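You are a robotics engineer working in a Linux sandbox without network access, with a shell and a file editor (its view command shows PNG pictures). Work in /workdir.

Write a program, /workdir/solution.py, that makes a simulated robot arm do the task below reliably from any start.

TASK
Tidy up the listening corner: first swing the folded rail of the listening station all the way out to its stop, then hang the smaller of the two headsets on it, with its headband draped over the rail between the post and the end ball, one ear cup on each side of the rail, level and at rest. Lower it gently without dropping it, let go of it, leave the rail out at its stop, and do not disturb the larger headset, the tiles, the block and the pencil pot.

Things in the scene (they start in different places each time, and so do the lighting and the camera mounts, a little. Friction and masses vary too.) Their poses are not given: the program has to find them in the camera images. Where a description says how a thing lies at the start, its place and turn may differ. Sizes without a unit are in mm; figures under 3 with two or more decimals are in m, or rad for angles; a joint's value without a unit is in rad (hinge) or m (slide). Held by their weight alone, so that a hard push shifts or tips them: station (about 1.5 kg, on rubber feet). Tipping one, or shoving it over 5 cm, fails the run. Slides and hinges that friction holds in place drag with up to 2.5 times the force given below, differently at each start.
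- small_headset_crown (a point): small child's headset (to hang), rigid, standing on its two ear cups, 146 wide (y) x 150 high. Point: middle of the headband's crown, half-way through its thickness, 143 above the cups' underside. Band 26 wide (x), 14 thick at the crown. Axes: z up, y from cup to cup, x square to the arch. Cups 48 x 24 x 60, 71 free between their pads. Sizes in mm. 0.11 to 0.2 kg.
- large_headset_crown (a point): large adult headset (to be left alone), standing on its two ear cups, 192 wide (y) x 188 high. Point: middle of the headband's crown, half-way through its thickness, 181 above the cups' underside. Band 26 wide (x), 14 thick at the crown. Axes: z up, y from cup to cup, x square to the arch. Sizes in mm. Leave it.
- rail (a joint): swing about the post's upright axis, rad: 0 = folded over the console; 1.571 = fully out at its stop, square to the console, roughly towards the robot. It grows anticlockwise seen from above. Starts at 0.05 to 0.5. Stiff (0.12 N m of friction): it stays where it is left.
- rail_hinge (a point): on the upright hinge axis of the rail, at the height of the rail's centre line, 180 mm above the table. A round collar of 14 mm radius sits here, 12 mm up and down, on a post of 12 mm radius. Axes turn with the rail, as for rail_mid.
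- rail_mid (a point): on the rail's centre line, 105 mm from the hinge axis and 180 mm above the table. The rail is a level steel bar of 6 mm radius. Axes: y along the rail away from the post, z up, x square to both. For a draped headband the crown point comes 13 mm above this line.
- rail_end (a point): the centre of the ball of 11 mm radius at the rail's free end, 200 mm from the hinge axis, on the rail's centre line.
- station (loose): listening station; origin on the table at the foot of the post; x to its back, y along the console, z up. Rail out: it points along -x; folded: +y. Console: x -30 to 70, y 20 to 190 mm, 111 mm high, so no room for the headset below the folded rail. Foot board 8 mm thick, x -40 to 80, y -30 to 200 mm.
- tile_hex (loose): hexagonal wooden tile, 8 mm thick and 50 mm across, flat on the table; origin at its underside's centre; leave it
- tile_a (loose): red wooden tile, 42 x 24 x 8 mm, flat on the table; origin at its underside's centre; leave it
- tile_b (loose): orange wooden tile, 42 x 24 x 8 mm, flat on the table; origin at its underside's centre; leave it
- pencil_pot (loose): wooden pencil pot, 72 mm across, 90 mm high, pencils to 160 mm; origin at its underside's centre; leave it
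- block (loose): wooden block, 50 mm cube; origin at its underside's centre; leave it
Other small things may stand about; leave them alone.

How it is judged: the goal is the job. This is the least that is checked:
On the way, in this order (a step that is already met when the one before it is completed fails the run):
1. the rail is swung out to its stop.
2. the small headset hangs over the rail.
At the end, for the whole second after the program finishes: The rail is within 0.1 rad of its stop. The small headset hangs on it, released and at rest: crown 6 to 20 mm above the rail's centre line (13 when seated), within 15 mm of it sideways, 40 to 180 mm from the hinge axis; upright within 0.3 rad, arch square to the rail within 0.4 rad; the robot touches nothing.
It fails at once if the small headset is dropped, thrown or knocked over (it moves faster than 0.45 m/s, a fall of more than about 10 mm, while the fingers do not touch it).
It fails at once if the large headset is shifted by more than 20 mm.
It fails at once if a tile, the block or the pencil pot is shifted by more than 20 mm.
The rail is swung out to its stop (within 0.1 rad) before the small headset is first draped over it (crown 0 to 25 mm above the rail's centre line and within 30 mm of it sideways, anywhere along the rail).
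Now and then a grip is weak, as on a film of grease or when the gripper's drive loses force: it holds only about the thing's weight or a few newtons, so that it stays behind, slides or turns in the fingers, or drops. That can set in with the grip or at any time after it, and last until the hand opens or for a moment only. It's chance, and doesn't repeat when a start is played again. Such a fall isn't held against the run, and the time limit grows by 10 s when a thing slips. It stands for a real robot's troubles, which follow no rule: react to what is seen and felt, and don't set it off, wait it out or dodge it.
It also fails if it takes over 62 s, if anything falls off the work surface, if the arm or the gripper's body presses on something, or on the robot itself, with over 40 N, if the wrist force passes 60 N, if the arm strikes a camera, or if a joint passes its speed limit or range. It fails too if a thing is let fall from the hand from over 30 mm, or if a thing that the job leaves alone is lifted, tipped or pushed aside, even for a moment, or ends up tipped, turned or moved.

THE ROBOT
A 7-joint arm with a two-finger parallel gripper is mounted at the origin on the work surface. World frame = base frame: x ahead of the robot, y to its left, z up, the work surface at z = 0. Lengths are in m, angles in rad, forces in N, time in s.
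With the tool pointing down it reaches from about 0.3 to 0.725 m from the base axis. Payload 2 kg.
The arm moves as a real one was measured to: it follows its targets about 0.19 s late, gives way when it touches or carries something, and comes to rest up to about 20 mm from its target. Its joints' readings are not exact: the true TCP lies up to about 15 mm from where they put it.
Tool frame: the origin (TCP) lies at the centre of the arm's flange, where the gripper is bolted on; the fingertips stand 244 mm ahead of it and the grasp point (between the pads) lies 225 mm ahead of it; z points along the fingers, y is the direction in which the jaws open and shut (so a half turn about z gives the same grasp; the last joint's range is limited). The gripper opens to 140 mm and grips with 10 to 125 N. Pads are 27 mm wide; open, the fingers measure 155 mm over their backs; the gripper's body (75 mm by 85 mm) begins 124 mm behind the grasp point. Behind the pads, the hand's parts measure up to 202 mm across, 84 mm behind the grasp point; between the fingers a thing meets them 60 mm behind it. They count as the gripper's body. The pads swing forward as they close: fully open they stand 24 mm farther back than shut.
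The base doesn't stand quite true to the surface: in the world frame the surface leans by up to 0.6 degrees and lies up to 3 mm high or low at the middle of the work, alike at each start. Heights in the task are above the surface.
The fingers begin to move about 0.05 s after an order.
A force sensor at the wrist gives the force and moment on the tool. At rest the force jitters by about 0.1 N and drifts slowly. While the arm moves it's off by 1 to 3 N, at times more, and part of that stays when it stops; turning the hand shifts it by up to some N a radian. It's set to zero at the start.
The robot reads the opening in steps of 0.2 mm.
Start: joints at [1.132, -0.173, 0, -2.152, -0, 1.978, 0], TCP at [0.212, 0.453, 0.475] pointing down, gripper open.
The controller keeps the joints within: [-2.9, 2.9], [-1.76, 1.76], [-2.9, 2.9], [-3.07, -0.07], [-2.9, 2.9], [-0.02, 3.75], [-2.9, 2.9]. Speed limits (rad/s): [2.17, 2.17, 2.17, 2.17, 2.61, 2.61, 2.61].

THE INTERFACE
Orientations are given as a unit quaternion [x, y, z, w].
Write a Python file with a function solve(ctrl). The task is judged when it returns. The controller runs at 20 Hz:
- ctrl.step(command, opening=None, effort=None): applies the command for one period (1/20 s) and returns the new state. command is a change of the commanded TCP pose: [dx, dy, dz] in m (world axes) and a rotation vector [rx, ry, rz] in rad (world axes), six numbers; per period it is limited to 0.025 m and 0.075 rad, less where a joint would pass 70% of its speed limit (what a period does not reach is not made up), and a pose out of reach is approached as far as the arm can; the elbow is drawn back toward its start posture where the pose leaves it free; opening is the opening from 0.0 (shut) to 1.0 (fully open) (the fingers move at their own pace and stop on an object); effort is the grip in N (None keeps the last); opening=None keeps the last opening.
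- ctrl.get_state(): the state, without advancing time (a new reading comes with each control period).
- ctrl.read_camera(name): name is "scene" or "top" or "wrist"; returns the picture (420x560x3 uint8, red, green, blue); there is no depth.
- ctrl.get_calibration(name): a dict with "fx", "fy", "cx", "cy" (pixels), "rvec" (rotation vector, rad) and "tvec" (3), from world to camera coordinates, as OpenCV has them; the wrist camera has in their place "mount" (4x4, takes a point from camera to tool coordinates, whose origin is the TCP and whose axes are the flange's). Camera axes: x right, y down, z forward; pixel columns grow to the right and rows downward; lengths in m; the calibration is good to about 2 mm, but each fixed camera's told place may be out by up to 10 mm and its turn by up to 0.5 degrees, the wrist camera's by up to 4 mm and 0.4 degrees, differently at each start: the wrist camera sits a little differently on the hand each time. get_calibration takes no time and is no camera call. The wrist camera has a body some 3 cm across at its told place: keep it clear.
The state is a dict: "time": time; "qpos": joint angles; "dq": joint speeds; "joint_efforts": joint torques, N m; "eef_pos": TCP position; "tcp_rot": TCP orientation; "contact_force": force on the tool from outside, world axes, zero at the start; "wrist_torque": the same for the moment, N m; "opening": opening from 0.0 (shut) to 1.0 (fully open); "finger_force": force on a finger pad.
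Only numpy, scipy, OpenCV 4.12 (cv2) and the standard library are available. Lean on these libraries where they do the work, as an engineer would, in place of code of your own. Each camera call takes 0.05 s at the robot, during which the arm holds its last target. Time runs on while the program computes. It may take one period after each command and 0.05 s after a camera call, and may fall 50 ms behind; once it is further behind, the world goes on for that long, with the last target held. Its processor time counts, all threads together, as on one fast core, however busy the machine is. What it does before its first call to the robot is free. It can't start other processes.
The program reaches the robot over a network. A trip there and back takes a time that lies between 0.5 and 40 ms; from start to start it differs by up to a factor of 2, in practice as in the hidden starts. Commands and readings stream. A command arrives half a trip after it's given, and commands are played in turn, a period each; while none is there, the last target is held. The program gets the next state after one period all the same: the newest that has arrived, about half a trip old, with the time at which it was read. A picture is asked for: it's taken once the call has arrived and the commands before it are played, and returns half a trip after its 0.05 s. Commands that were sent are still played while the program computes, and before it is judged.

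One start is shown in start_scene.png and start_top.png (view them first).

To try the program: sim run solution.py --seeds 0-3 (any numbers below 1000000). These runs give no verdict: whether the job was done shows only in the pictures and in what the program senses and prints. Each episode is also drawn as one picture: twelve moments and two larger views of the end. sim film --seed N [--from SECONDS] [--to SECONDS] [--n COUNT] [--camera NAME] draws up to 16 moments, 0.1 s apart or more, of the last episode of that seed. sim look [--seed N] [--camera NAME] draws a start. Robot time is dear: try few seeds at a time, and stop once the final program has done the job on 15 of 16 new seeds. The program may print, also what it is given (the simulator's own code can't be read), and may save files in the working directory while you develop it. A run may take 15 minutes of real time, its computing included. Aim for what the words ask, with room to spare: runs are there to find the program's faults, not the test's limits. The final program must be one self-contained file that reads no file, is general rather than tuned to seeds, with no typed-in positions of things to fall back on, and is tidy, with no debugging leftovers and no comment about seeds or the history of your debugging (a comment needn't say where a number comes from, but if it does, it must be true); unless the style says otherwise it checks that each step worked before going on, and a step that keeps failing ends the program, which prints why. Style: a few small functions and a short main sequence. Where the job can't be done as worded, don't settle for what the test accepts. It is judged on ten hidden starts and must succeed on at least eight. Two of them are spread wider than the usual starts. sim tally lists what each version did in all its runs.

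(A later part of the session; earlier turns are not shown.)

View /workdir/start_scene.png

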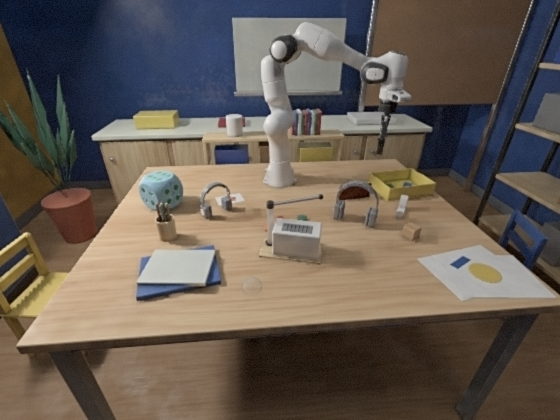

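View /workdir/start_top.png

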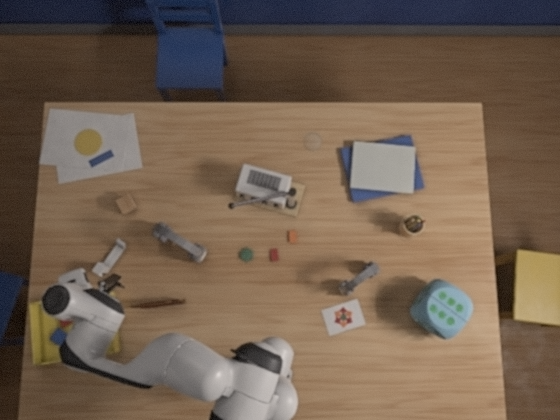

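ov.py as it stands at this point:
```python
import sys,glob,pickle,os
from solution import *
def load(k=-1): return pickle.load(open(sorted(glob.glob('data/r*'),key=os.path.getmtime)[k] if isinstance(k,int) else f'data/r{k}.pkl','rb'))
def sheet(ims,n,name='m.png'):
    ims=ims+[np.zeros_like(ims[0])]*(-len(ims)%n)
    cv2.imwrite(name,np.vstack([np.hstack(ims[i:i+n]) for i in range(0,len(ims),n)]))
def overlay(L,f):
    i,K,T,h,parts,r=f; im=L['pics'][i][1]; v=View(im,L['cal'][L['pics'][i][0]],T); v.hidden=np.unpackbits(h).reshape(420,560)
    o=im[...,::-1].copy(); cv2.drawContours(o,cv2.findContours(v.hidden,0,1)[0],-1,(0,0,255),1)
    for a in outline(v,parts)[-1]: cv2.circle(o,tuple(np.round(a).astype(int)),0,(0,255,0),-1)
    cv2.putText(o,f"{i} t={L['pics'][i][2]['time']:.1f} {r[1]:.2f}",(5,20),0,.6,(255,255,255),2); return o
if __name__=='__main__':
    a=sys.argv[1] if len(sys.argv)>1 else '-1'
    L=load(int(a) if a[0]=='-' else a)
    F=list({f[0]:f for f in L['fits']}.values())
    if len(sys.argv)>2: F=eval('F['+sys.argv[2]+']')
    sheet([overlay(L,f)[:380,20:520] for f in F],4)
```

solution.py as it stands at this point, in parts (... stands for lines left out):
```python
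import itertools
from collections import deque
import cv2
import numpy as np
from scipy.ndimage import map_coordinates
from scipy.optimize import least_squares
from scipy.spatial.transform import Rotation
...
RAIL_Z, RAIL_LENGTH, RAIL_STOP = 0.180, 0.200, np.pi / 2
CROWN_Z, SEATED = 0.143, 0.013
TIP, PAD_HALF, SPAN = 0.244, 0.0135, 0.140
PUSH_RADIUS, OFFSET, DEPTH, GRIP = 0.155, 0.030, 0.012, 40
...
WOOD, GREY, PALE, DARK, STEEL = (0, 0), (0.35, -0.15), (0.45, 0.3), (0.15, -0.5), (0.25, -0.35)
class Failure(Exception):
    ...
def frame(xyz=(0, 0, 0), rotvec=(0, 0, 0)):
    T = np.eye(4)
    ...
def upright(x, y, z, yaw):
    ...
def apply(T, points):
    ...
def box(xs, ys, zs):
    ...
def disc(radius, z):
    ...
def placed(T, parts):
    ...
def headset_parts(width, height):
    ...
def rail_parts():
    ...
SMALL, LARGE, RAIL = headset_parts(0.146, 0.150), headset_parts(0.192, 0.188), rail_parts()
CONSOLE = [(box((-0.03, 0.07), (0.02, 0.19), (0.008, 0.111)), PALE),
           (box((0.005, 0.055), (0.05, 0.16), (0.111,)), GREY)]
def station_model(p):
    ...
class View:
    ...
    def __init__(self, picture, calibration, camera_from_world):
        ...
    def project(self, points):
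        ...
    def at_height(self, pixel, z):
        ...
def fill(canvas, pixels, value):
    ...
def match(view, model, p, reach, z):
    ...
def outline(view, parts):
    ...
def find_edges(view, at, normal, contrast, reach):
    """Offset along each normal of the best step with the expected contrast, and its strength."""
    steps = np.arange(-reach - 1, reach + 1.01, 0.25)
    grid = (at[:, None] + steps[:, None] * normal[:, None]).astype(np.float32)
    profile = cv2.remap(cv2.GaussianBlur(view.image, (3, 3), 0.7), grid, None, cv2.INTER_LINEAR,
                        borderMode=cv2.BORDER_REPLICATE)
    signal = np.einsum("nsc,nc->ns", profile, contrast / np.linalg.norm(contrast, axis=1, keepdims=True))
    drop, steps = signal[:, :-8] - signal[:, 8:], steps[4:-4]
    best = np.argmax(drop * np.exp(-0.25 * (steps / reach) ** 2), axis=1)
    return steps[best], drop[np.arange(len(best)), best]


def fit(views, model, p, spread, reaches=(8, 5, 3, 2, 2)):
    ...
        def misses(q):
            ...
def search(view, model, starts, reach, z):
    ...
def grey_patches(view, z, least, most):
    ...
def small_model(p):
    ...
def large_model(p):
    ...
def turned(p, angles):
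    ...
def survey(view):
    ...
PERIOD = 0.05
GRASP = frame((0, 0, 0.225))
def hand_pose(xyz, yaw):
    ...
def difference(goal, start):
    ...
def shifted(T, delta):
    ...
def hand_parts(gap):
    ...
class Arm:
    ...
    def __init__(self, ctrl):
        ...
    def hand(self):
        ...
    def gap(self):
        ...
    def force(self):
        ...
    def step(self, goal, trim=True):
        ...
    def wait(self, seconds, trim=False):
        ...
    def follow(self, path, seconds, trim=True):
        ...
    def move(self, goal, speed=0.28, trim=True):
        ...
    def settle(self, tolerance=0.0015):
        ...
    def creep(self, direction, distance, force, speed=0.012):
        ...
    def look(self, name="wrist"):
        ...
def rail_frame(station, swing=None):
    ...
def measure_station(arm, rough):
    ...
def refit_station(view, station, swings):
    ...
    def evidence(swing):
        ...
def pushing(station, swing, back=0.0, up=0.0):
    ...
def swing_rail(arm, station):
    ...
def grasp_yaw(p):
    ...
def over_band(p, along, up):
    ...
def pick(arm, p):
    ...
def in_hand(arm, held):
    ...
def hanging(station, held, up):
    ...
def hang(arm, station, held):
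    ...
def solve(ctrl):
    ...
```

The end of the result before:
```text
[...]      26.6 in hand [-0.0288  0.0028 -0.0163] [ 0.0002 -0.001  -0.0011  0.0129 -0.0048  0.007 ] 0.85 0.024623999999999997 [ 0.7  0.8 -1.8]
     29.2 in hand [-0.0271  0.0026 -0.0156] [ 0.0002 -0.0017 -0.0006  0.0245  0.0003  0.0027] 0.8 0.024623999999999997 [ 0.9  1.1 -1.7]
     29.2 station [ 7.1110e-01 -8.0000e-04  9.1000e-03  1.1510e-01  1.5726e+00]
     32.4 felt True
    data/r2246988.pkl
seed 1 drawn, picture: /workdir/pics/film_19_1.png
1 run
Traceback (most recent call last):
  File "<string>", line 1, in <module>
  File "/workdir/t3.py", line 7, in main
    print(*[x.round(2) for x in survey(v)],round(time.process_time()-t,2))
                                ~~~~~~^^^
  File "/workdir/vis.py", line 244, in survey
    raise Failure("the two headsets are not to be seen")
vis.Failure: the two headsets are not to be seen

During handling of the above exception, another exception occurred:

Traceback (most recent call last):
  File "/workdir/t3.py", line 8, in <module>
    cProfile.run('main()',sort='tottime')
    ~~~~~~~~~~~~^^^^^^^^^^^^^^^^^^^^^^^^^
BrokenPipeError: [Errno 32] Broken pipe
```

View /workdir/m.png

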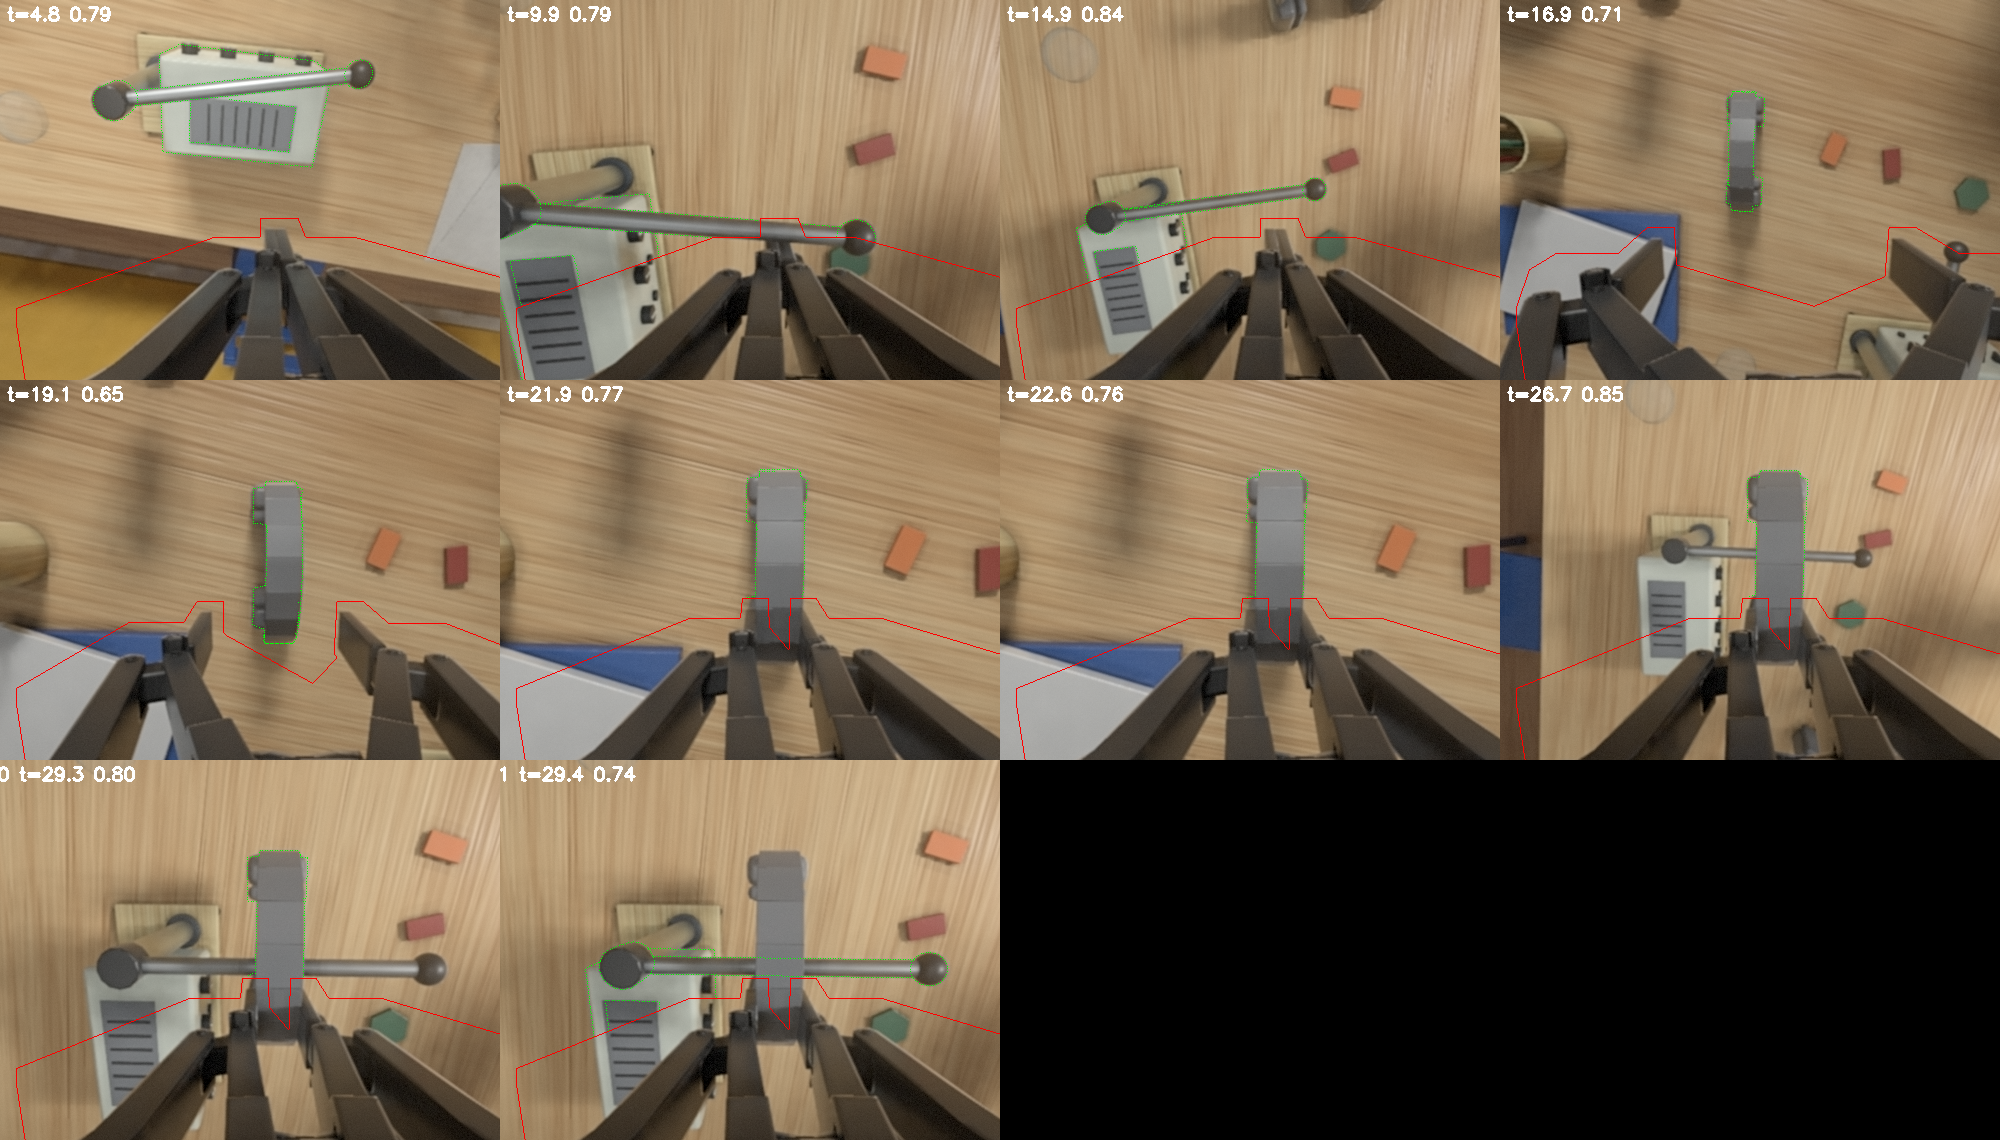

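```bash
cd /workdir; cat > tr.py <<'E'
from ov import *
def trace(L,t0,t1,k=2):
    S=[s for a,s in L['steps']]; cmd=np.cumsum([a[0] for a,s in L['steps']],0)
    I=[i for i,s in enumerate(S) if t0<=s['time']<=t1][::k]
    H=lambda s:(frame(s['eef_pos'],Rotation.from_quat(s['tcp_rot']).as_rotvec())@GRASP)[:3,3]
    for i in I: print(f"{S[i]['time']:.2f}",np.round((cmd[i]-cmd[I[0]])[:3]*1e3,1),np.round((H(S[i])-H(S[I[0]]))*1e3,1),S[i]['contact_force'].round(1),S[i]['wrist_torque'].round(2),round(S[i]['opening']*140,1),round(S[i]['finger_force']))
if __name__=='__main__':
    a=sys.argv[1]; trace(load(int(a) if a[0]=='-' else a),float(sys.argv[2]),float(sys.argv[3]),int(sys.argv[4]))
E
python3 tr.py -1 6.5 13.3 3; echo; python3 tr.py -1 29.4 33.4 2
python3 - <<'E'
from ov import *
L=load(); P=L['pics'][12:]
top=np.hstack([p[1][70:280,262:268,::-1] for p in P]); top2=np.hstack([p[1][70:280,290:296,::-1] for p in P])
a=cv2.resize(np.hstack([top,top2]),(1680,630))
cv2.imwrite('m.png',np.vstack([a,np.hstack([P[i][1][...,::-1] for i in (0,30,-1)])]))
E
```

View /workdir/m.png

```text
6.53 [0. 0. 0.] [0. 0. 0.] [-1.1 -0.2 -0.7] [-0.11  0.36 -0.01] 0.0 0
6.68 [-0.2  0.8  0.8] [ 0.2 -1.2 -0.2] [-1.3 -0.4  0.4] [-0.11  0.33 -0.  ] 0.0 0
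6.83 [-0.3  1.5  1.6] [-3.7 -0.  -1.7] [-1.3  0.2 -0.9] [-0.09  0.31 -0.  ] 0.0 0
6.98 [-0.4  1.8  2. ] [-13.5   0.3  -2.9] [-0.2 -0.3 -1.2] [-0.14 -0.04 -0.01] -0.0 1
7.13 [-4.1  0.3  2.1] [-23.9  -1.5  -1.3] [-0.5  0.5 -0.3] [-0.01 -0.15 -0.01] -0.0 1
7.28 [-16.4  -4.4   2.1] [-33.8  -4.   -0.2] [-0.3 -0.4 -0.6] [ 0.08 -0.14  0.  ] -0.0 0
7.43 [-29.2 -10.6   2.1] [-37.2  -4.9  -1.2] [0.1 1.3 0.9] [ 0.34 -0.12 -0.03] 0.0 1
7.58 [-41.9 -18.3   2.1] [-43.9  -7.8  -2.2] [0.2 1.5 0.5] [ 0.41 -0.16 -0.04] 0.0 1
7.73 [-54.2 -27.5   2.1] [-57.9 -14.3  -2.5] [ 0.   1.3 -0.1] [ 0.41 -0.18 -0.04] 0.0 1
7.88 [-65.6 -37.9   2.1] [-73.4 -24.   -2.8] [ 0.1  1.4 -1.3] [ 0.37 -0.15 -0.04] 0.0 1
8.03 [-75.9 -49.3   2.1] [-86.6 -34.6  -2.6] [-0.4  1.9 -0.9] [ 0.34 -0.17 -0.03] 0.0 1
8.18 [-84.7 -61.3   2.1] [-98.4 -46.1  -2.4] [ 0.4  1.2 -1.4] [ 0.3  -0.2  -0.04] 0.0 1
8.33 [-92.1 -73.5   2.1] [-108.7  -58.3   -2.5] [ 0.5  1.  -1.2] [ 0.23 -0.25 -0.03] 0.0 1
8.48 [-97.8 -85.4   2.1] [-117.4  -70.6   -2.5] [ 1.3  1.4 -1.4] [ 0.2  -0.32 -0.02] -0.0 1
8.63 [-102.2  -96.5    2.1] [-124.3  -82.4   -2.1] [ 0.9  1.5 -0.8] [ 0.19 -0.36 -0.02] -0.0 1
8.78 [-105.3 -106.5    2.1] [-129.9  -93.3   -1.7] [ 1.6  1.5 -1.2] [ 0.18 -0.39 -0.01] -0.0 1
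8.93 [-107.4 -114.8    2.1] [-134.  -103.2   -1.5] [ 1.   1.5 -1.6] [ 0.19 -0.39 -0.02] -0.0 1
9.08 [-108.6 -121.2    2.1] [-137.  -112.    -1.3] [ 1.9  1.  -0.8] [ 0.2  -0.41 -0.02] -0.0 1
9.23 [-109.2 -125.2    2.1] [-138.9 -119.2   -1.3] [ 1.9  1.7 -0.6] [ 0.2  -0.42 -0.02] -0.0 0
9.38 [-109.4 -126.6    2.1] [-140.1 -124.1   -1.3] [ 1.1  1.4 -0.8] [ 0.2  -0.41 -0.01] -0.0 0
9.53 [-109.4 -126.6    2.1] [-140.7 -126.6   -1.2] [ 1.5  1.6 -0.7] [ 0.2  -0.42 -0.02] -0.0 0
9.68 [-109.4 -126.6    2.1] [-140.9 -126.9   -1.1] [ 1.8  1.9 -0.5] [ 0.23 -0.44 -0.02] -0.0 0
9.97 [-109.5 -127.2    2.1] [-140.9 -127.    -1.2] [ 1.6  1.8 -0.4] [ 0.22 -0.41 -0.02] -0.0 0
10.12 [-109.6 -129.     2.1] [-140.9 -127.1   -1.2] [ 1.6  1.9 -0.5] [ 0.24 -0.41 -0.02] -0.0 0
10.27 [-109.6 -130.8    2.1] [-141.  -128.1   -1.2] [ 1.8  1.8 -0.4] [ 0.24 -0.39 -0.03] -0.0 0
10.42 [-109.7 -132.6    2.1] [-141.1 -130.    -1.2] [ 1.7  1.9 -0.6] [ 0.24 -0.38 -0.02] -0.0 0
10.57 [-109.8 -134.4    2.1] [-141.2 -132.    -1.2] [ 1.7  2.1 -0.6] [ 0.24 -0.38 -0.02] -0.0 0
10.72 [-109.9 -136.2    2.1] [-141.3 -133.7   -1.2] [ 1.6  1.8 -0.5] [ 0.23 -0.39 -0.02] -0.0 0
10.87 [-110.  -138.     2.1] [-141.4 -135.5   -1.2] [ 1.7  2.  -0.5] [ 0.25 -0.4  -0.03] -0.0 0
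11.02 [-110.  -139.8    2.1] [-141.5 -137.2   -1.2] [ 1.8  2.  -0.5] [ 0.24 -0.4  -0.03] -0.0 0
11.17 [-110.1 -141.6    2.1] [-141.5 -139.    -1.2] [ 2.   1.7 -0.6] [ 0.25 -0.4  -0.03] -0.0 0
11.32 [-110.2 -143.4    2.1] [-141.5 -140.7   -1.2] [ 1.7  2.  -0.4] [ 0.25 -0.39 -0.02] -0.0 0
11.47 [-110.3 -145.2    2.1] [-141.6 -142.4   -1.2] [ 2.1  1.7 -0.6] [ 0.27 -0.4  -0.02] 0.0 0
11.62 [-110.4 -147.     2.1] [-141.6 -144.2   -1.2] [ 1.5  1.9 -0.7] [ 0.27 -0.4  -0.02] 0.0 0
11.77 [-110.5 -148.8    2.1] [-141.7 -145.9   -1.2] [ 1.8  1.9 -0.7] [ 0.27 -0.41 -0.01] 0.0 0
11.92 [-110.5 -150.6    2.1] [-141.7 -147.6   -1.1] [ 1.5  1.9 -0.7] [ 0.27 -0.4  -0.02] 0.0 0
12.07 [-110.6 -152.4    2.1] [-141.8 -149.4   -1.1] [ 1.8  1.5 -0.5] [ 0.28 -0.39 -0.02] 0.0 0
12.22 [-110.7 -154.2    2.1] [-141.8 -151.2   -1. ] [ 1.9  2.  -0.4] [ 0.28 -0.4  -0.02] 0.0 0
12.37 [-110.8 -156.     2.1] [-141.9 -152.4   -1. ] [ 1.6  4.  -0.4] [ 0.92 -0.41 -0.04] 0.0 1
12.52 [-110.9 -157.8    2.1] [-141.9 -152.4   -1. ] [1.5 4.2 0. ] [ 0.96 -0.41 -0.03] 0.0 2
12.67 [-110.9 -159.6    2.1] [-141.9 -152.5   -1. ] [ 1.5  4.8 -0.1] [ 1.2  -0.42 -0.04] 0.0 2
12.82 [-111.  -159.7    2.1] [-141.9 -152.7   -1. ] [ 1.6  5.8 -0.1] [ 1.49 -0.43 -0.06] 0.0 2
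12.97 [-110.5 -149.7    2.1] [-141.8 -153.2   -1. ] [ 1.8  5.1 -0.4] [ 1.32 -0.47 -0.05] 0.0 2
13.12 [-111.  -146.5    4.5] [-141.8 -152.5   -1. ] [1.1 1.3 0.2] [ 0.05 -0.19 -0.01] 0.0 0
13.27 [-112.9 -146.6   25. ] [-142.1 -152.4   -0.7] [ 0.8  1.3 -0.6] [-0.05 -0.09 -0.01] 0.0 0

29.49 [0. 0. 0.] [0. 0. 0.] [ 0.6  0.8 -1.7] [-0.14  0.04 -0.01] 24.6 39
29.59 [-0.3 -2.1 -6.1] [0. 0. 0.] [ 0.7  0.8 -1.6] [-0.14  0.05 -0.01] 24.6 39
29.69 [ -0.5  -3.5 -10.3] [0.  0.9 0.1] [ 0.6  1.1 -1.9] [-0.16  0.05 -0.  ] 24.6 39
29.79 [ -0.8  -3.9 -11.7] [-0.1  2.1 -0.1] [ 0.5  0.9 -1.5] [-0.14  0.03 -0.01] 24.6 39
29.89 [ -1.   -4.5 -14.3] [-1.1  2.2 -1.6] [ 1.   0.6 -1.5] [-0.2   0.04 -0.01] 24.6 39
29.99 [ -1.   -4.7 -16.6] [-2.3  1.8 -3.7] [ 0.8  0.9 -1.5] [-0.22  0.04 -0.  ] 24.6 39
30.09 [ -1.   -4.7 -18.3] [-3.6  1.6 -6.1] [ 0.5  0.8 -1.5] [-0.21  0.02 -0.01] 24.6 39
30.19 [ -0.9  -4.5 -19.4] [-4.8  1.6 -8.6] [ 0.5  1.  -1.8] [-0.21  0.02 -0.01] 24.6 39
30.29 [ -0.8  -4.3 -19.8] [ -5.6   1.6 -10.7] [ 0.7  0.8 -1.5] [-0.22  0.01 -0.01] 24.6 39
30.39 [ -0.7  -4.1 -19.8] [ -6.1   1.6 -12. ] [ 0.7  1.3 -1.7] [-0.22  0.   -0.01] 24.6 39
30.49 [ -0.6  -3.9 -19.5] [ -6.2   1.7 -12.6] [ 1.1  1.3 -2. ] [-0.21 -0.   -0.02] 24.6 39
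30.59 [ -0.5  -3.6 -19.1] [ -6.3   1.8 -12.6] [ 1.   1.2 -1.5] [-0.22 -0.03 -0.02] 24.6 39
30.69 [ -0.4  -3.5 -18.6] [ -6.3   2.  -12.6] [ 0.9  1.3 -1.6] [-0.22  0.   -0.01] 24.6 39
30.79 [ -0.3  -3.3 -18.2] [ -6.3   2.2 -12.6] [ 0.9  1.2 -1.5] [-0.21 -0.01 -0.01] 24.6 39
30.89 [ -0.2  -3.3 -17.8] [ -6.3   2.3 -12.6] [ 1.   1.4 -1.5] [-0.21 -0.01 -0.02] 24.6 39
30.99 [ -0.2  -3.2 -18.2] [ -6.3   2.4 -12.6] [ 1.1  1.  -1.6] [-0.21 -0.01 -0.01] 24.6 39
31.09 [ -0.2  -3.2 -19.4] [ -6.3   2.5 -12.6] [ 1.1  1.2 -1.4] [-0.21 -0.02 -0.02] 24.6 39
31.19 [ -0.2  -3.2 -20.6] [ -6.3   2.4 -12.6] [ 1.1  1.1 -1.8] [-0.21 -0.02 -0.01] 24.6 39
31.29 [ -0.2  -3.2 -21.8] [ -6.3   2.4 -12.6] [ 0.9  1.  -1.5] [-0.21 -0.01 -0.02] 24.6 39
31.39 [ -0.2  -3.2 -23. ] [ -6.3   2.3 -12.7] [ 0.9  1.2 -1.5] [-0.21 -0.02 -0.01] 24.6 39
31.49 [ -0.2  -3.2 -24.2] [ -6.4   2.3 -13.1] [ 0.7  0.9 -1.5] [-0.21 -0.01 -0.01] 24.6 39
31.59 [ -0.2  -3.2 -25.4] [ -6.5   2.3 -14. ] [ 0.7  1.1 -1.5] [-0.21 -0.01 -0.01] 24.6 39
31.69 [ -0.2  -3.2 -26.6] [ -6.6   2.3 -15.3] [ 0.4  0.9 -1.7] [-0.21 -0.   -0.01] 24.6 39
31.79 [ -0.2  -3.2 -27.8] [ -6.6   2.2 -16.7] [ 0.5  0.9 -1.5] [-0.21 -0.01 -0.01] 24.6 39
31.89 [ -0.2  -3.2 -29. ] [ -6.6   2.2 -18. ] [ 0.5  1.1 -1.6] [-0.22 -0.01 -0.01] 24.6 39
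31.99 [ -0.2  -3.2 -30.2] [ -6.6   2.2 -19.3] [ 0.5  1.  -1.6] [-0.2  -0.01 -0.01] 24.6 39
32.09 [ -0.2  -3.2 -31.4] [ -6.5   2.2 -19.9] [0.1 1.1 0.5] [-0.22  0.15 -0.01] 24.6 40
32.19 [ -0.2  -3.2 -32.6] [ -6.2   2.2 -19.8] [0.2 0.9 0.3] [-0.2   0.12 -0.01] 24.6 40
32.29 [ -0.2  -3.2 -33.8] [ -6.1   2.1 -20. ] [-0.1  0.8  1.3] [-0.21  0.2  -0.01] 24.6 40
32.39 [ -0.2  -3.2 -35. ] [ -6.    2.1 -20.1] [-0.2  0.9  1.9] [-0.21  0.27 -0.01] 24.6 40
32.49 [ -0.2  -3.2 -35.6] [ -5.8   2.1 -20.2] [-0.7  1.2  2.7] [-0.2   0.33 -0.01] 24.6 40
32.59 [ -0.2  -3.2 -35.6] [ -5.7   2.1 -20.3] [-1.   0.9  2.9] [-0.2   0.37 -0.  ] 24.6 40
32.69 [ -0.2  -3.2 -35.6] [ -5.6   2.1 -20.3] [-1.   0.8  3.2] [-0.2   0.38 -0.01] 24.6 40
32.88 [ -0.2  -3.2 -35.6] [ -5.6   2.1 -20.3] [-0.9  0.9  3.3] [-0.19  0.39 -0.  ] 24.6 40
33.15 [ -0.2  -3.2 -35.6] [ -5.6   2.  -23.6] [0.3 0.8 0. ] [-0.21  0.    0.  ] 56.1 0
```

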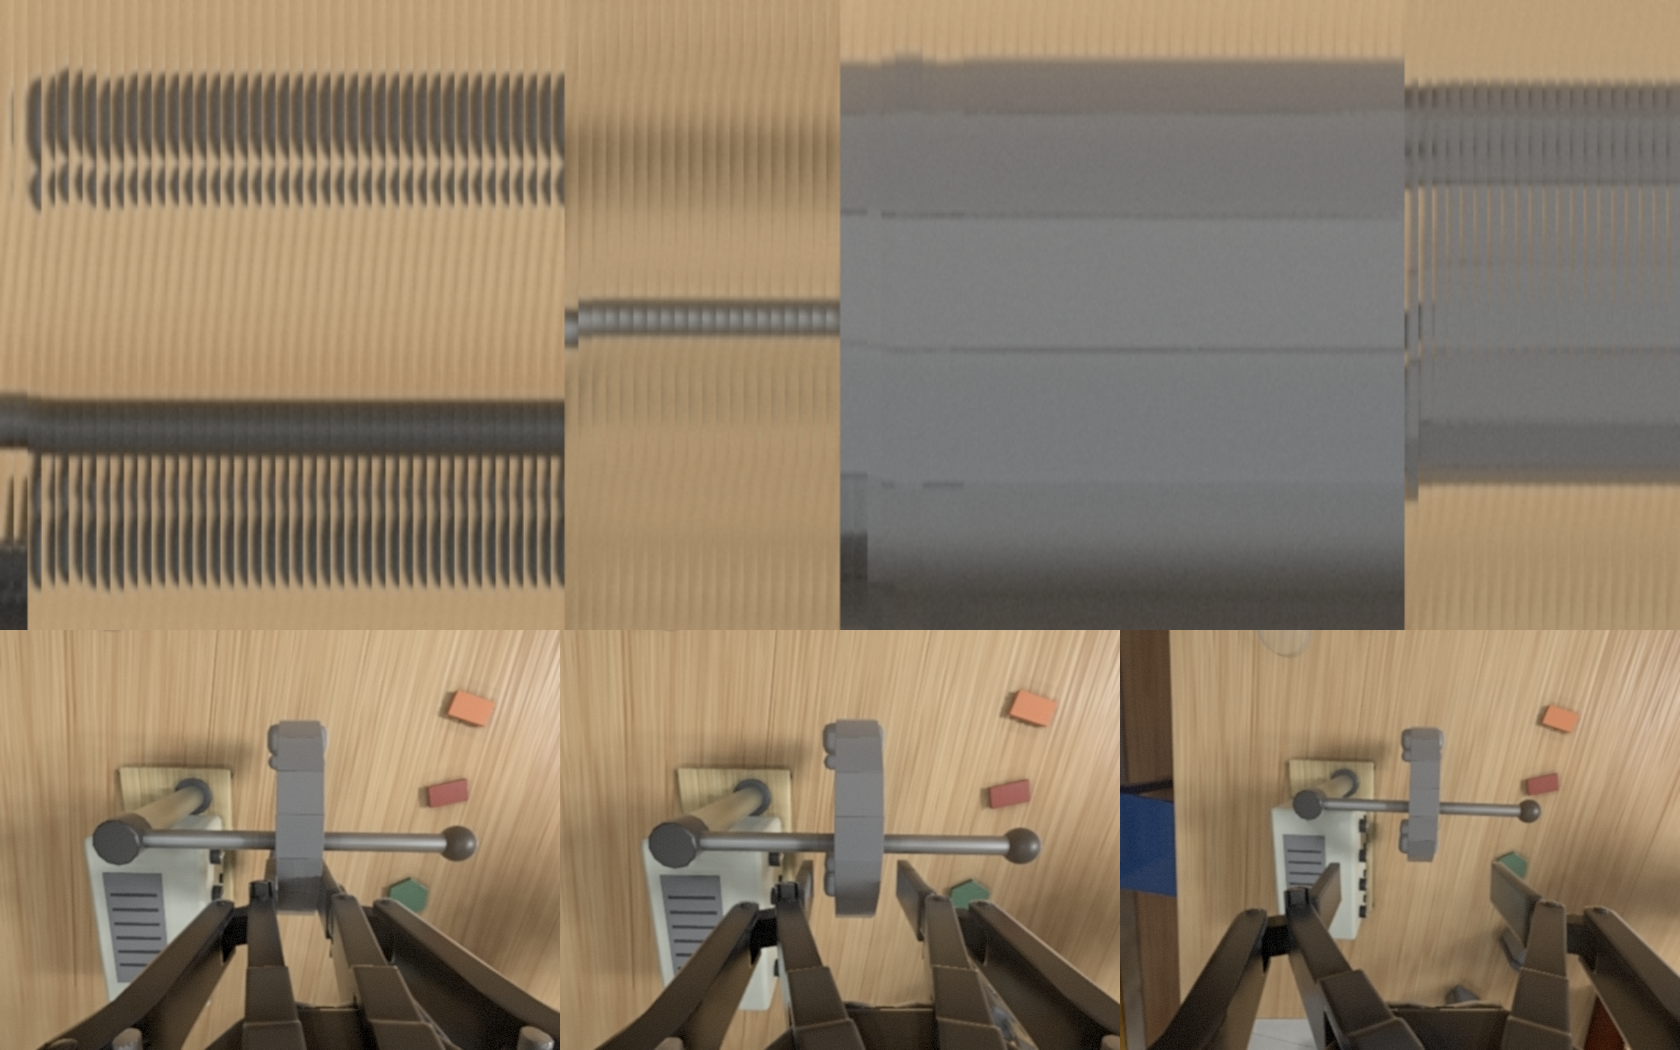

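```bash
cd /workdir; cat > t4.py <<'E'
from ov import *
L=load(); P=L['pics']
def hand(s): return frame(s['eef_pos'],Rotation.from_quat(s['tcp_rot']).as_rotvec())@GRASP
def wv(L,i):
    n,im,s=L['pics'][i]; c=L['cal']['wrist']
    v=View(im,c,np.linalg.inv(hand(s)@np.linalg.inv(GRASP)@c['mount']))
    for part in hand_parts(s['opening']*.14): fill(v.hidden,v.project(apply(hand(s),part)),1)
    return v
def zoom(L,i,v,parts,k=4,w=(120,200),c=None):
    im=cv2.resize(L['pics'][i][1][...,::-1],None,fx=k,fy=k,interpolation=cv2.INTER_CUBIC)
    for a in outline(v,parts)[-1]: cv2.circle(im,tuple(np.round((a+.5)*k-.5).astype(int)),1,(0,255,0),-1)
    c=v.project(np.vstack([a for a,_ in parts])); c=(c.min(0)+c.max(0))*k/2
    return cv2.getRectSubPix(im,(w[0]*k,w[1]*k),tuple(c))
if __name__=='__main__':
  out=[]
  for i in (len(P)-1,45):
    v=wv(L,i); st=refit_station(v,np.array([.7111,-.0008,.009,.11,1.57]),[1.57]); F=rail_frame(st)
    m=lambda q: placed(F@frame(q[:3])@frame(rotvec=(0,0,np.pi/2))@frame(rotvec=q[3:]),SMALL)
    q,g=fit([v],m,[0,.105,.013,0,0,0],[.01,.02,.002,.1,.05,.1]); print(st.round(4),q.round(4),g)
    out.append(zoom(L,i,v,m(q)))
  for f in (L['fits'][4],L['fits'][-2]): out.append(zoom(L,f[0],wv(L,f[0]),f[4]))
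  sheet(out,4)
E
python3 t4.py
```

View /workdir/m.png

View /workdir/pics/film_19_1.png

```text
[ 0.7106 -0.0027  0.0079  0.0813  1.6043] [-0.0061  0.105   0.0037 -0.056   0.0204  0.0039] 0.873015873015873
[ 7.1060e-01 -3.0000e-04  8.9000e-03  1.1260e-01  1.5767e+00] [-0.0038  0.1052  0.0104 -0.0292  0.0144  0.0042] 0.8170212765957446
```

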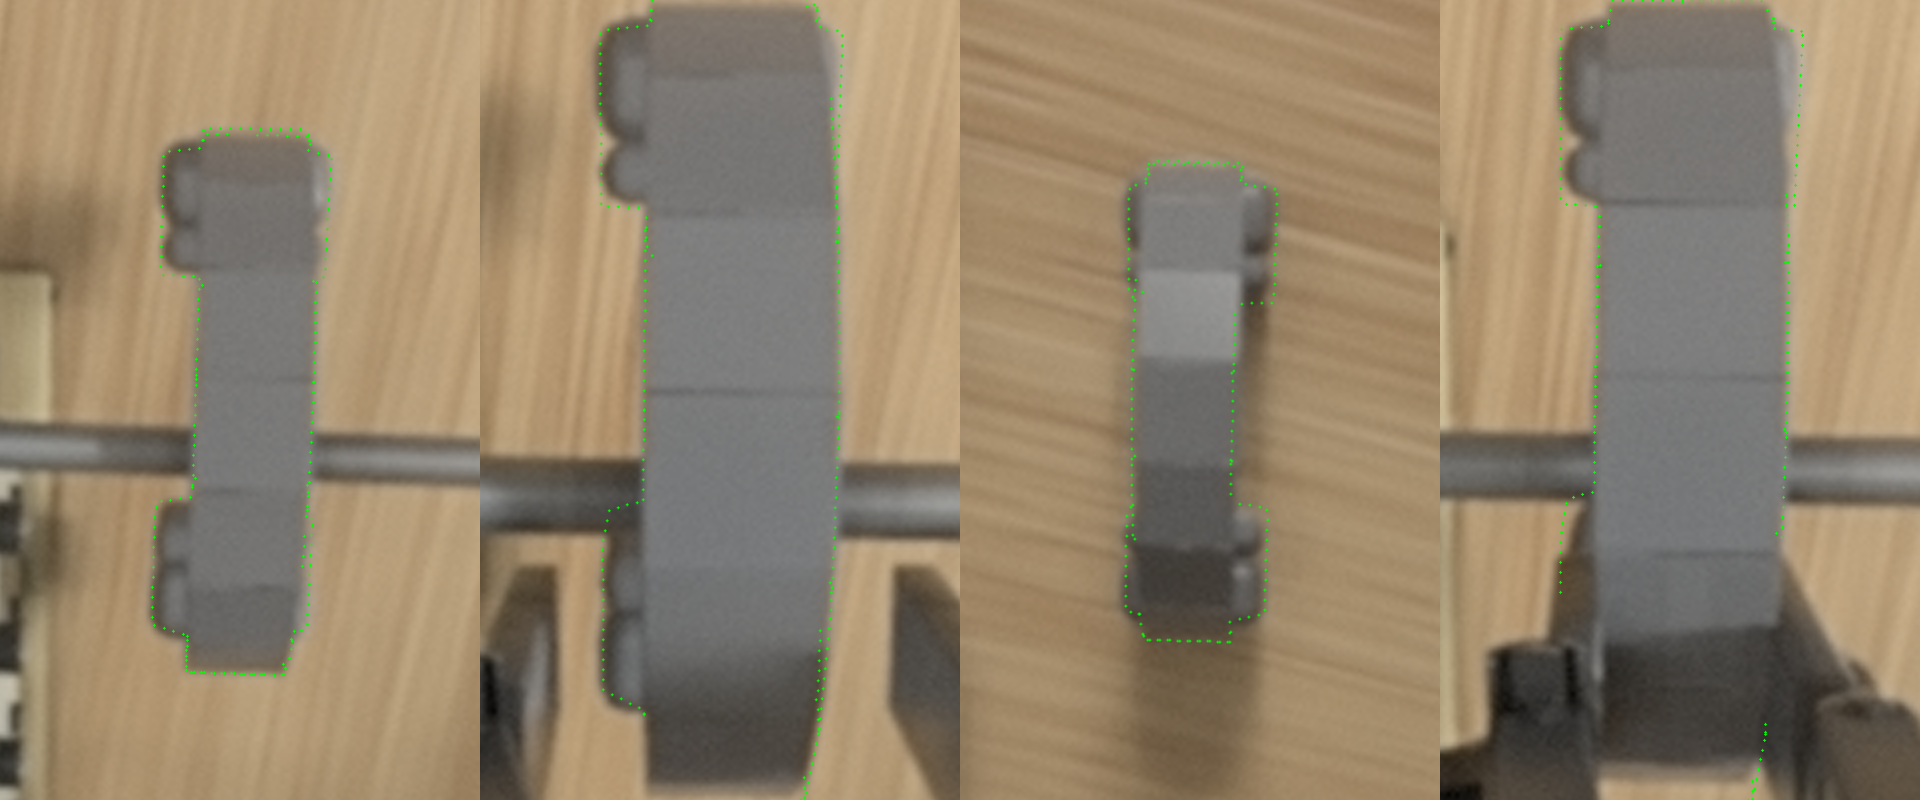

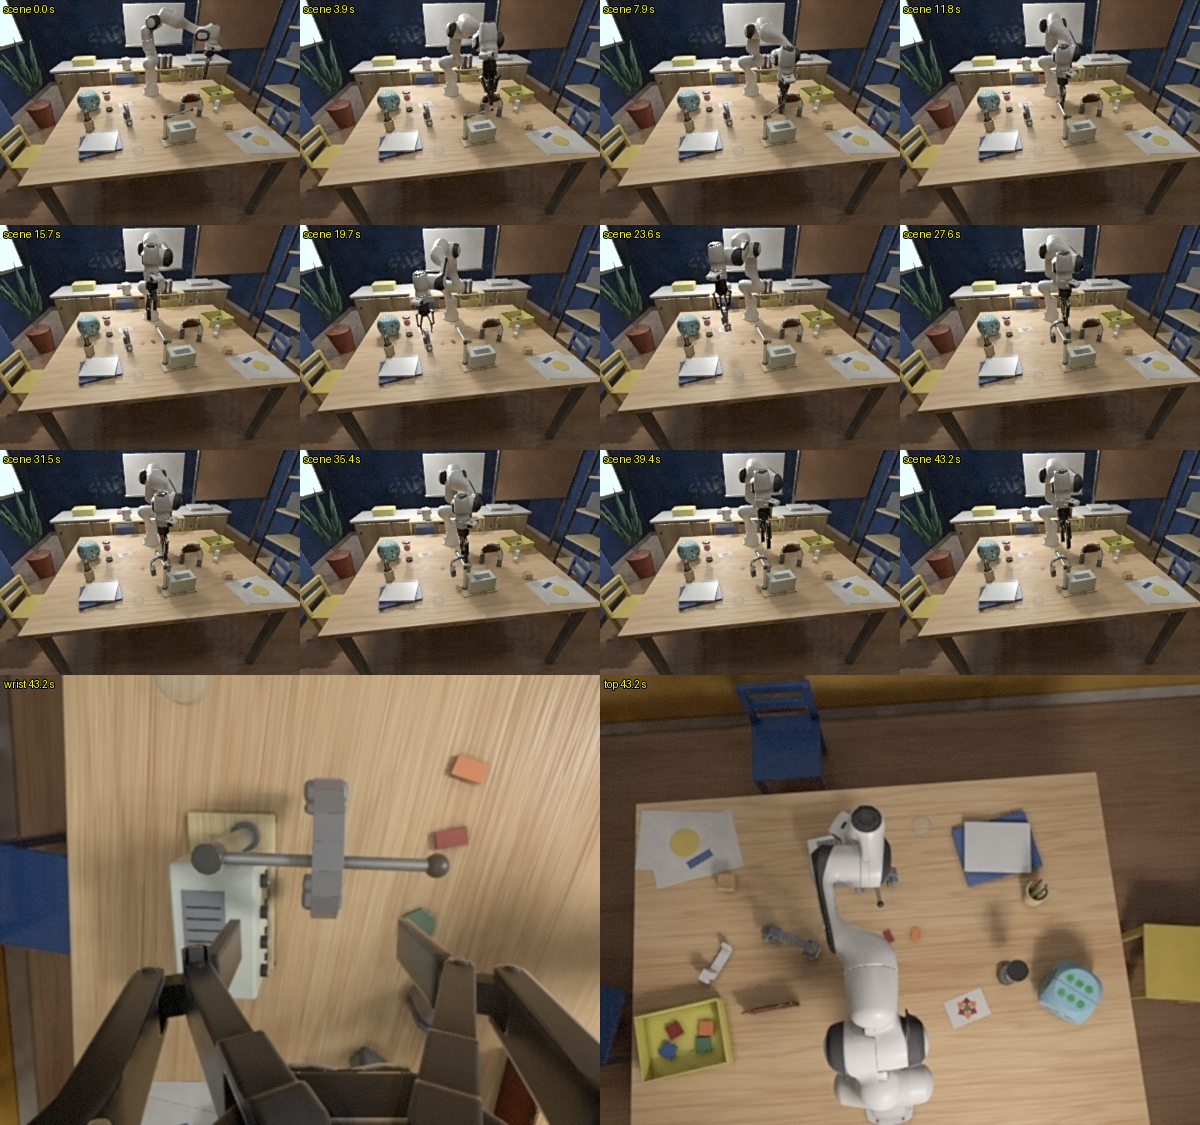

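```bash
cd /workdir; python3 - <<'E'
s=open('solution.py').read()
s=s.replace('''    drop, steps = signal[:, :-8] - signal[:, 8:], steps[4:-4]
''','''    drop, steps = signal[:, :-8] - signal[:, 8:], steps[4:-4]
    line = 2 * signal[:, 4:-4] - signal[:, :-8] - signal[:, 8:]
    seam = contrast[:, 0] == 0      # grey on grey: a faint step either way, or a thin dark line
    drop[seam] = 4 * np.maximum(np.abs(drop[seam]), 1.5 * line[seam])
''')
open('solution.py','w').write(s)
E
cat > t5.py <<'E'
from t4 import *
import solution as S
SEAM=(0.35,-0.2)
def parts(d):
    a,b,yi,yo,hx,z1,z2,hx2=d
    cup=np.vstack([box((-hx,hx),(yi,yo),(z1,z2)),box((-hx2,hx2),(yi,yo),(0,.06))])-(0,0,.143)
    t=np.radians(np.arange(-90,91,20))
    def ring(inset,h): return [box((-h,h),((a-inset)*np.sin(u),),((b-inset)*np.cos(u)-b*np.cos(np.pi/18)+.007,)) for u in t]
    o,i,c=ring(0,.013),ring(.004,.013),ring(.014,.011)
    P=[cup,cup*(1,-1,1)]+[np.vstack(o[k:k+2]+i[k:k+2]+(c[k:k+2] if 2<=k<=6 else [])) for k in (0,8,1,7,2,6,3,5,4)]
    return [(p,GREY) for p in P]+[(p,SEAM) for p in o[2:8]]
d0=np.array([.072,.073,.0365,.070,.024,.015,.045,.011])
PP=[pickle.load(open(f,'rb')) for f in sorted(glob.glob('data/p*'))]
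V=[]
for i in (len(P)-1,45):
    v=wv(L,i); st=refit_station(v,np.array([.7111,-.0008,.009,.11,1.57]),[1.57]); F=rail_frame(st)@frame((-.004,.105,.013))@frame(rotvec=(0,0,np.pi/2))
    V.append((L,i,v,F,[.005,.005,.0003,.05,.02,.05]))
for f in L['fits'][4:6]: V.append((L,f[0],wv(L,f[0]),upright(*f[5][0][:2],.147,f[5][0][3]),[.005,.005,.01,.005,.005,.05]))
for k,i,p in [(0,2,[.4731,-.2666,.14,1.787]),(0,3,[.4743,-.2612,.14,1.775]),(1,6,[.4718,-.2695,.14,1.787]),(1,5,[.4761,-.2648,.145,1.765])]:
    LL=dict(cal=PP[k][0],pics=[x for x in PP[k][1] if x[0]=='wrist']); V.append((LL,i,wv(LL,i),upright(*p),[.01,.01,.01,.01,.01,.05]))
n=len(V); d=d0.copy(); Q=[np.zeros(6) for _ in V]
def m(F,q,d): return placed(F@frame(q[:3],q[3:]),parts(d))
for k,(_,_,v,F,sp) in enumerate(V): Q[k]=fit([v],lambda q:m(F,q,d),Q[k],sp,(10,8,5,3,2))[0]
for it in range(4):
    fd=[]
    for k,(_,_,v,F,sp) in enumerate(V):
        i,j,b,nr,c,at=outline(v,m(F,Q[k],d)); o,s=find_edges(v,at,nr,c,3); fd.append((i,j,b,nr,at+o[:,None]*nr,np.clip(s/.12,0,1)))
    def res(x):
        r=[(x[:8]-d0)/np.array([.003,.003,.001,.002,.0005,.004,.004,.003])]
        for k,(_,_,v,F,sp) in enumerate(V):
            q=x[8+6*k:14+6*k]; pts=np.vstack([a for a,_ in m(F,q,x[:8])]); i,j,b,nr,e,w=fd[k]
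            r+=[w*np.sum((v.project(pts[i]*(1-b)+pts[j]*b)-e)*nr,1),3*q/sp]
        return np.concatenate(r)
    x=least_squares(res,np.r_[d,np.ravel(Q)],loss='soft_l1',f_scale=.7,x_scale=.01,max_nfev=10).x; d=x[:8]; Q=list(x[8:].reshape(-1,6))
    print((d*1e3).round(1))
for k in range(n): print((V[k][3]@frame(Q[k][:3]))[:3,3].round(4),Q[k].round(4))
sheet([zoom(V[k][0],V[k][1],V[k][2],m(V[k][3],Q[k],d),3,(160,210)) for k in range(n)],4)
E
python3 t5.py
```

View /workdir/m.png

```text
[71.  72.  36.8 69.9 23.7 12.3 48.1 13.6]
[70.2 70.9 36.6 69.1 23.1 10.6 53.4 15.3]
[70.  70.4 36.6 68.9 23.   7.7 54.4 16.7]
[70.  70.2 36.7 69.  23.   6.6 54.5 17.2]
[ 0.6074 -0.0221  0.2009] [-0.0003  0.0035 -0.     -0.0558  0.0195  0.0047]
[ 0.6072 -0.0203  0.2019] [ 0.      0.0036 -0.     -0.0618  0.0145  0.007 ]
[ 0.4708 -0.2576  0.148 ] [ 0.0014  0.0013  0.001  -0.0003  0.0115 -0.0035]
[ 0.4705 -0.2554  0.15  ] [-0.0006  0.002   0.003  -0.0005  0.0069  0.0027]
[ 0.4688 -0.2546  0.1541] [ 0.0126  0.0016  0.0141 -0.0266  0.0019 -0.0077]
[ 0.4682 -0.2606  0.1512] [ 0.0018  0.0059  0.0112 -0.0118  0.0099 -0.001 ]
[ 0.4695 -0.2557  0.1503] [ 0.014  -0.0007  0.0103 -0.0082 -0.0012 -0.0165]
[ 0.472  -0.2453  0.1517] [ 0.0199  0.0002  0.0067 -0.024  -0.002   0.0055]
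```

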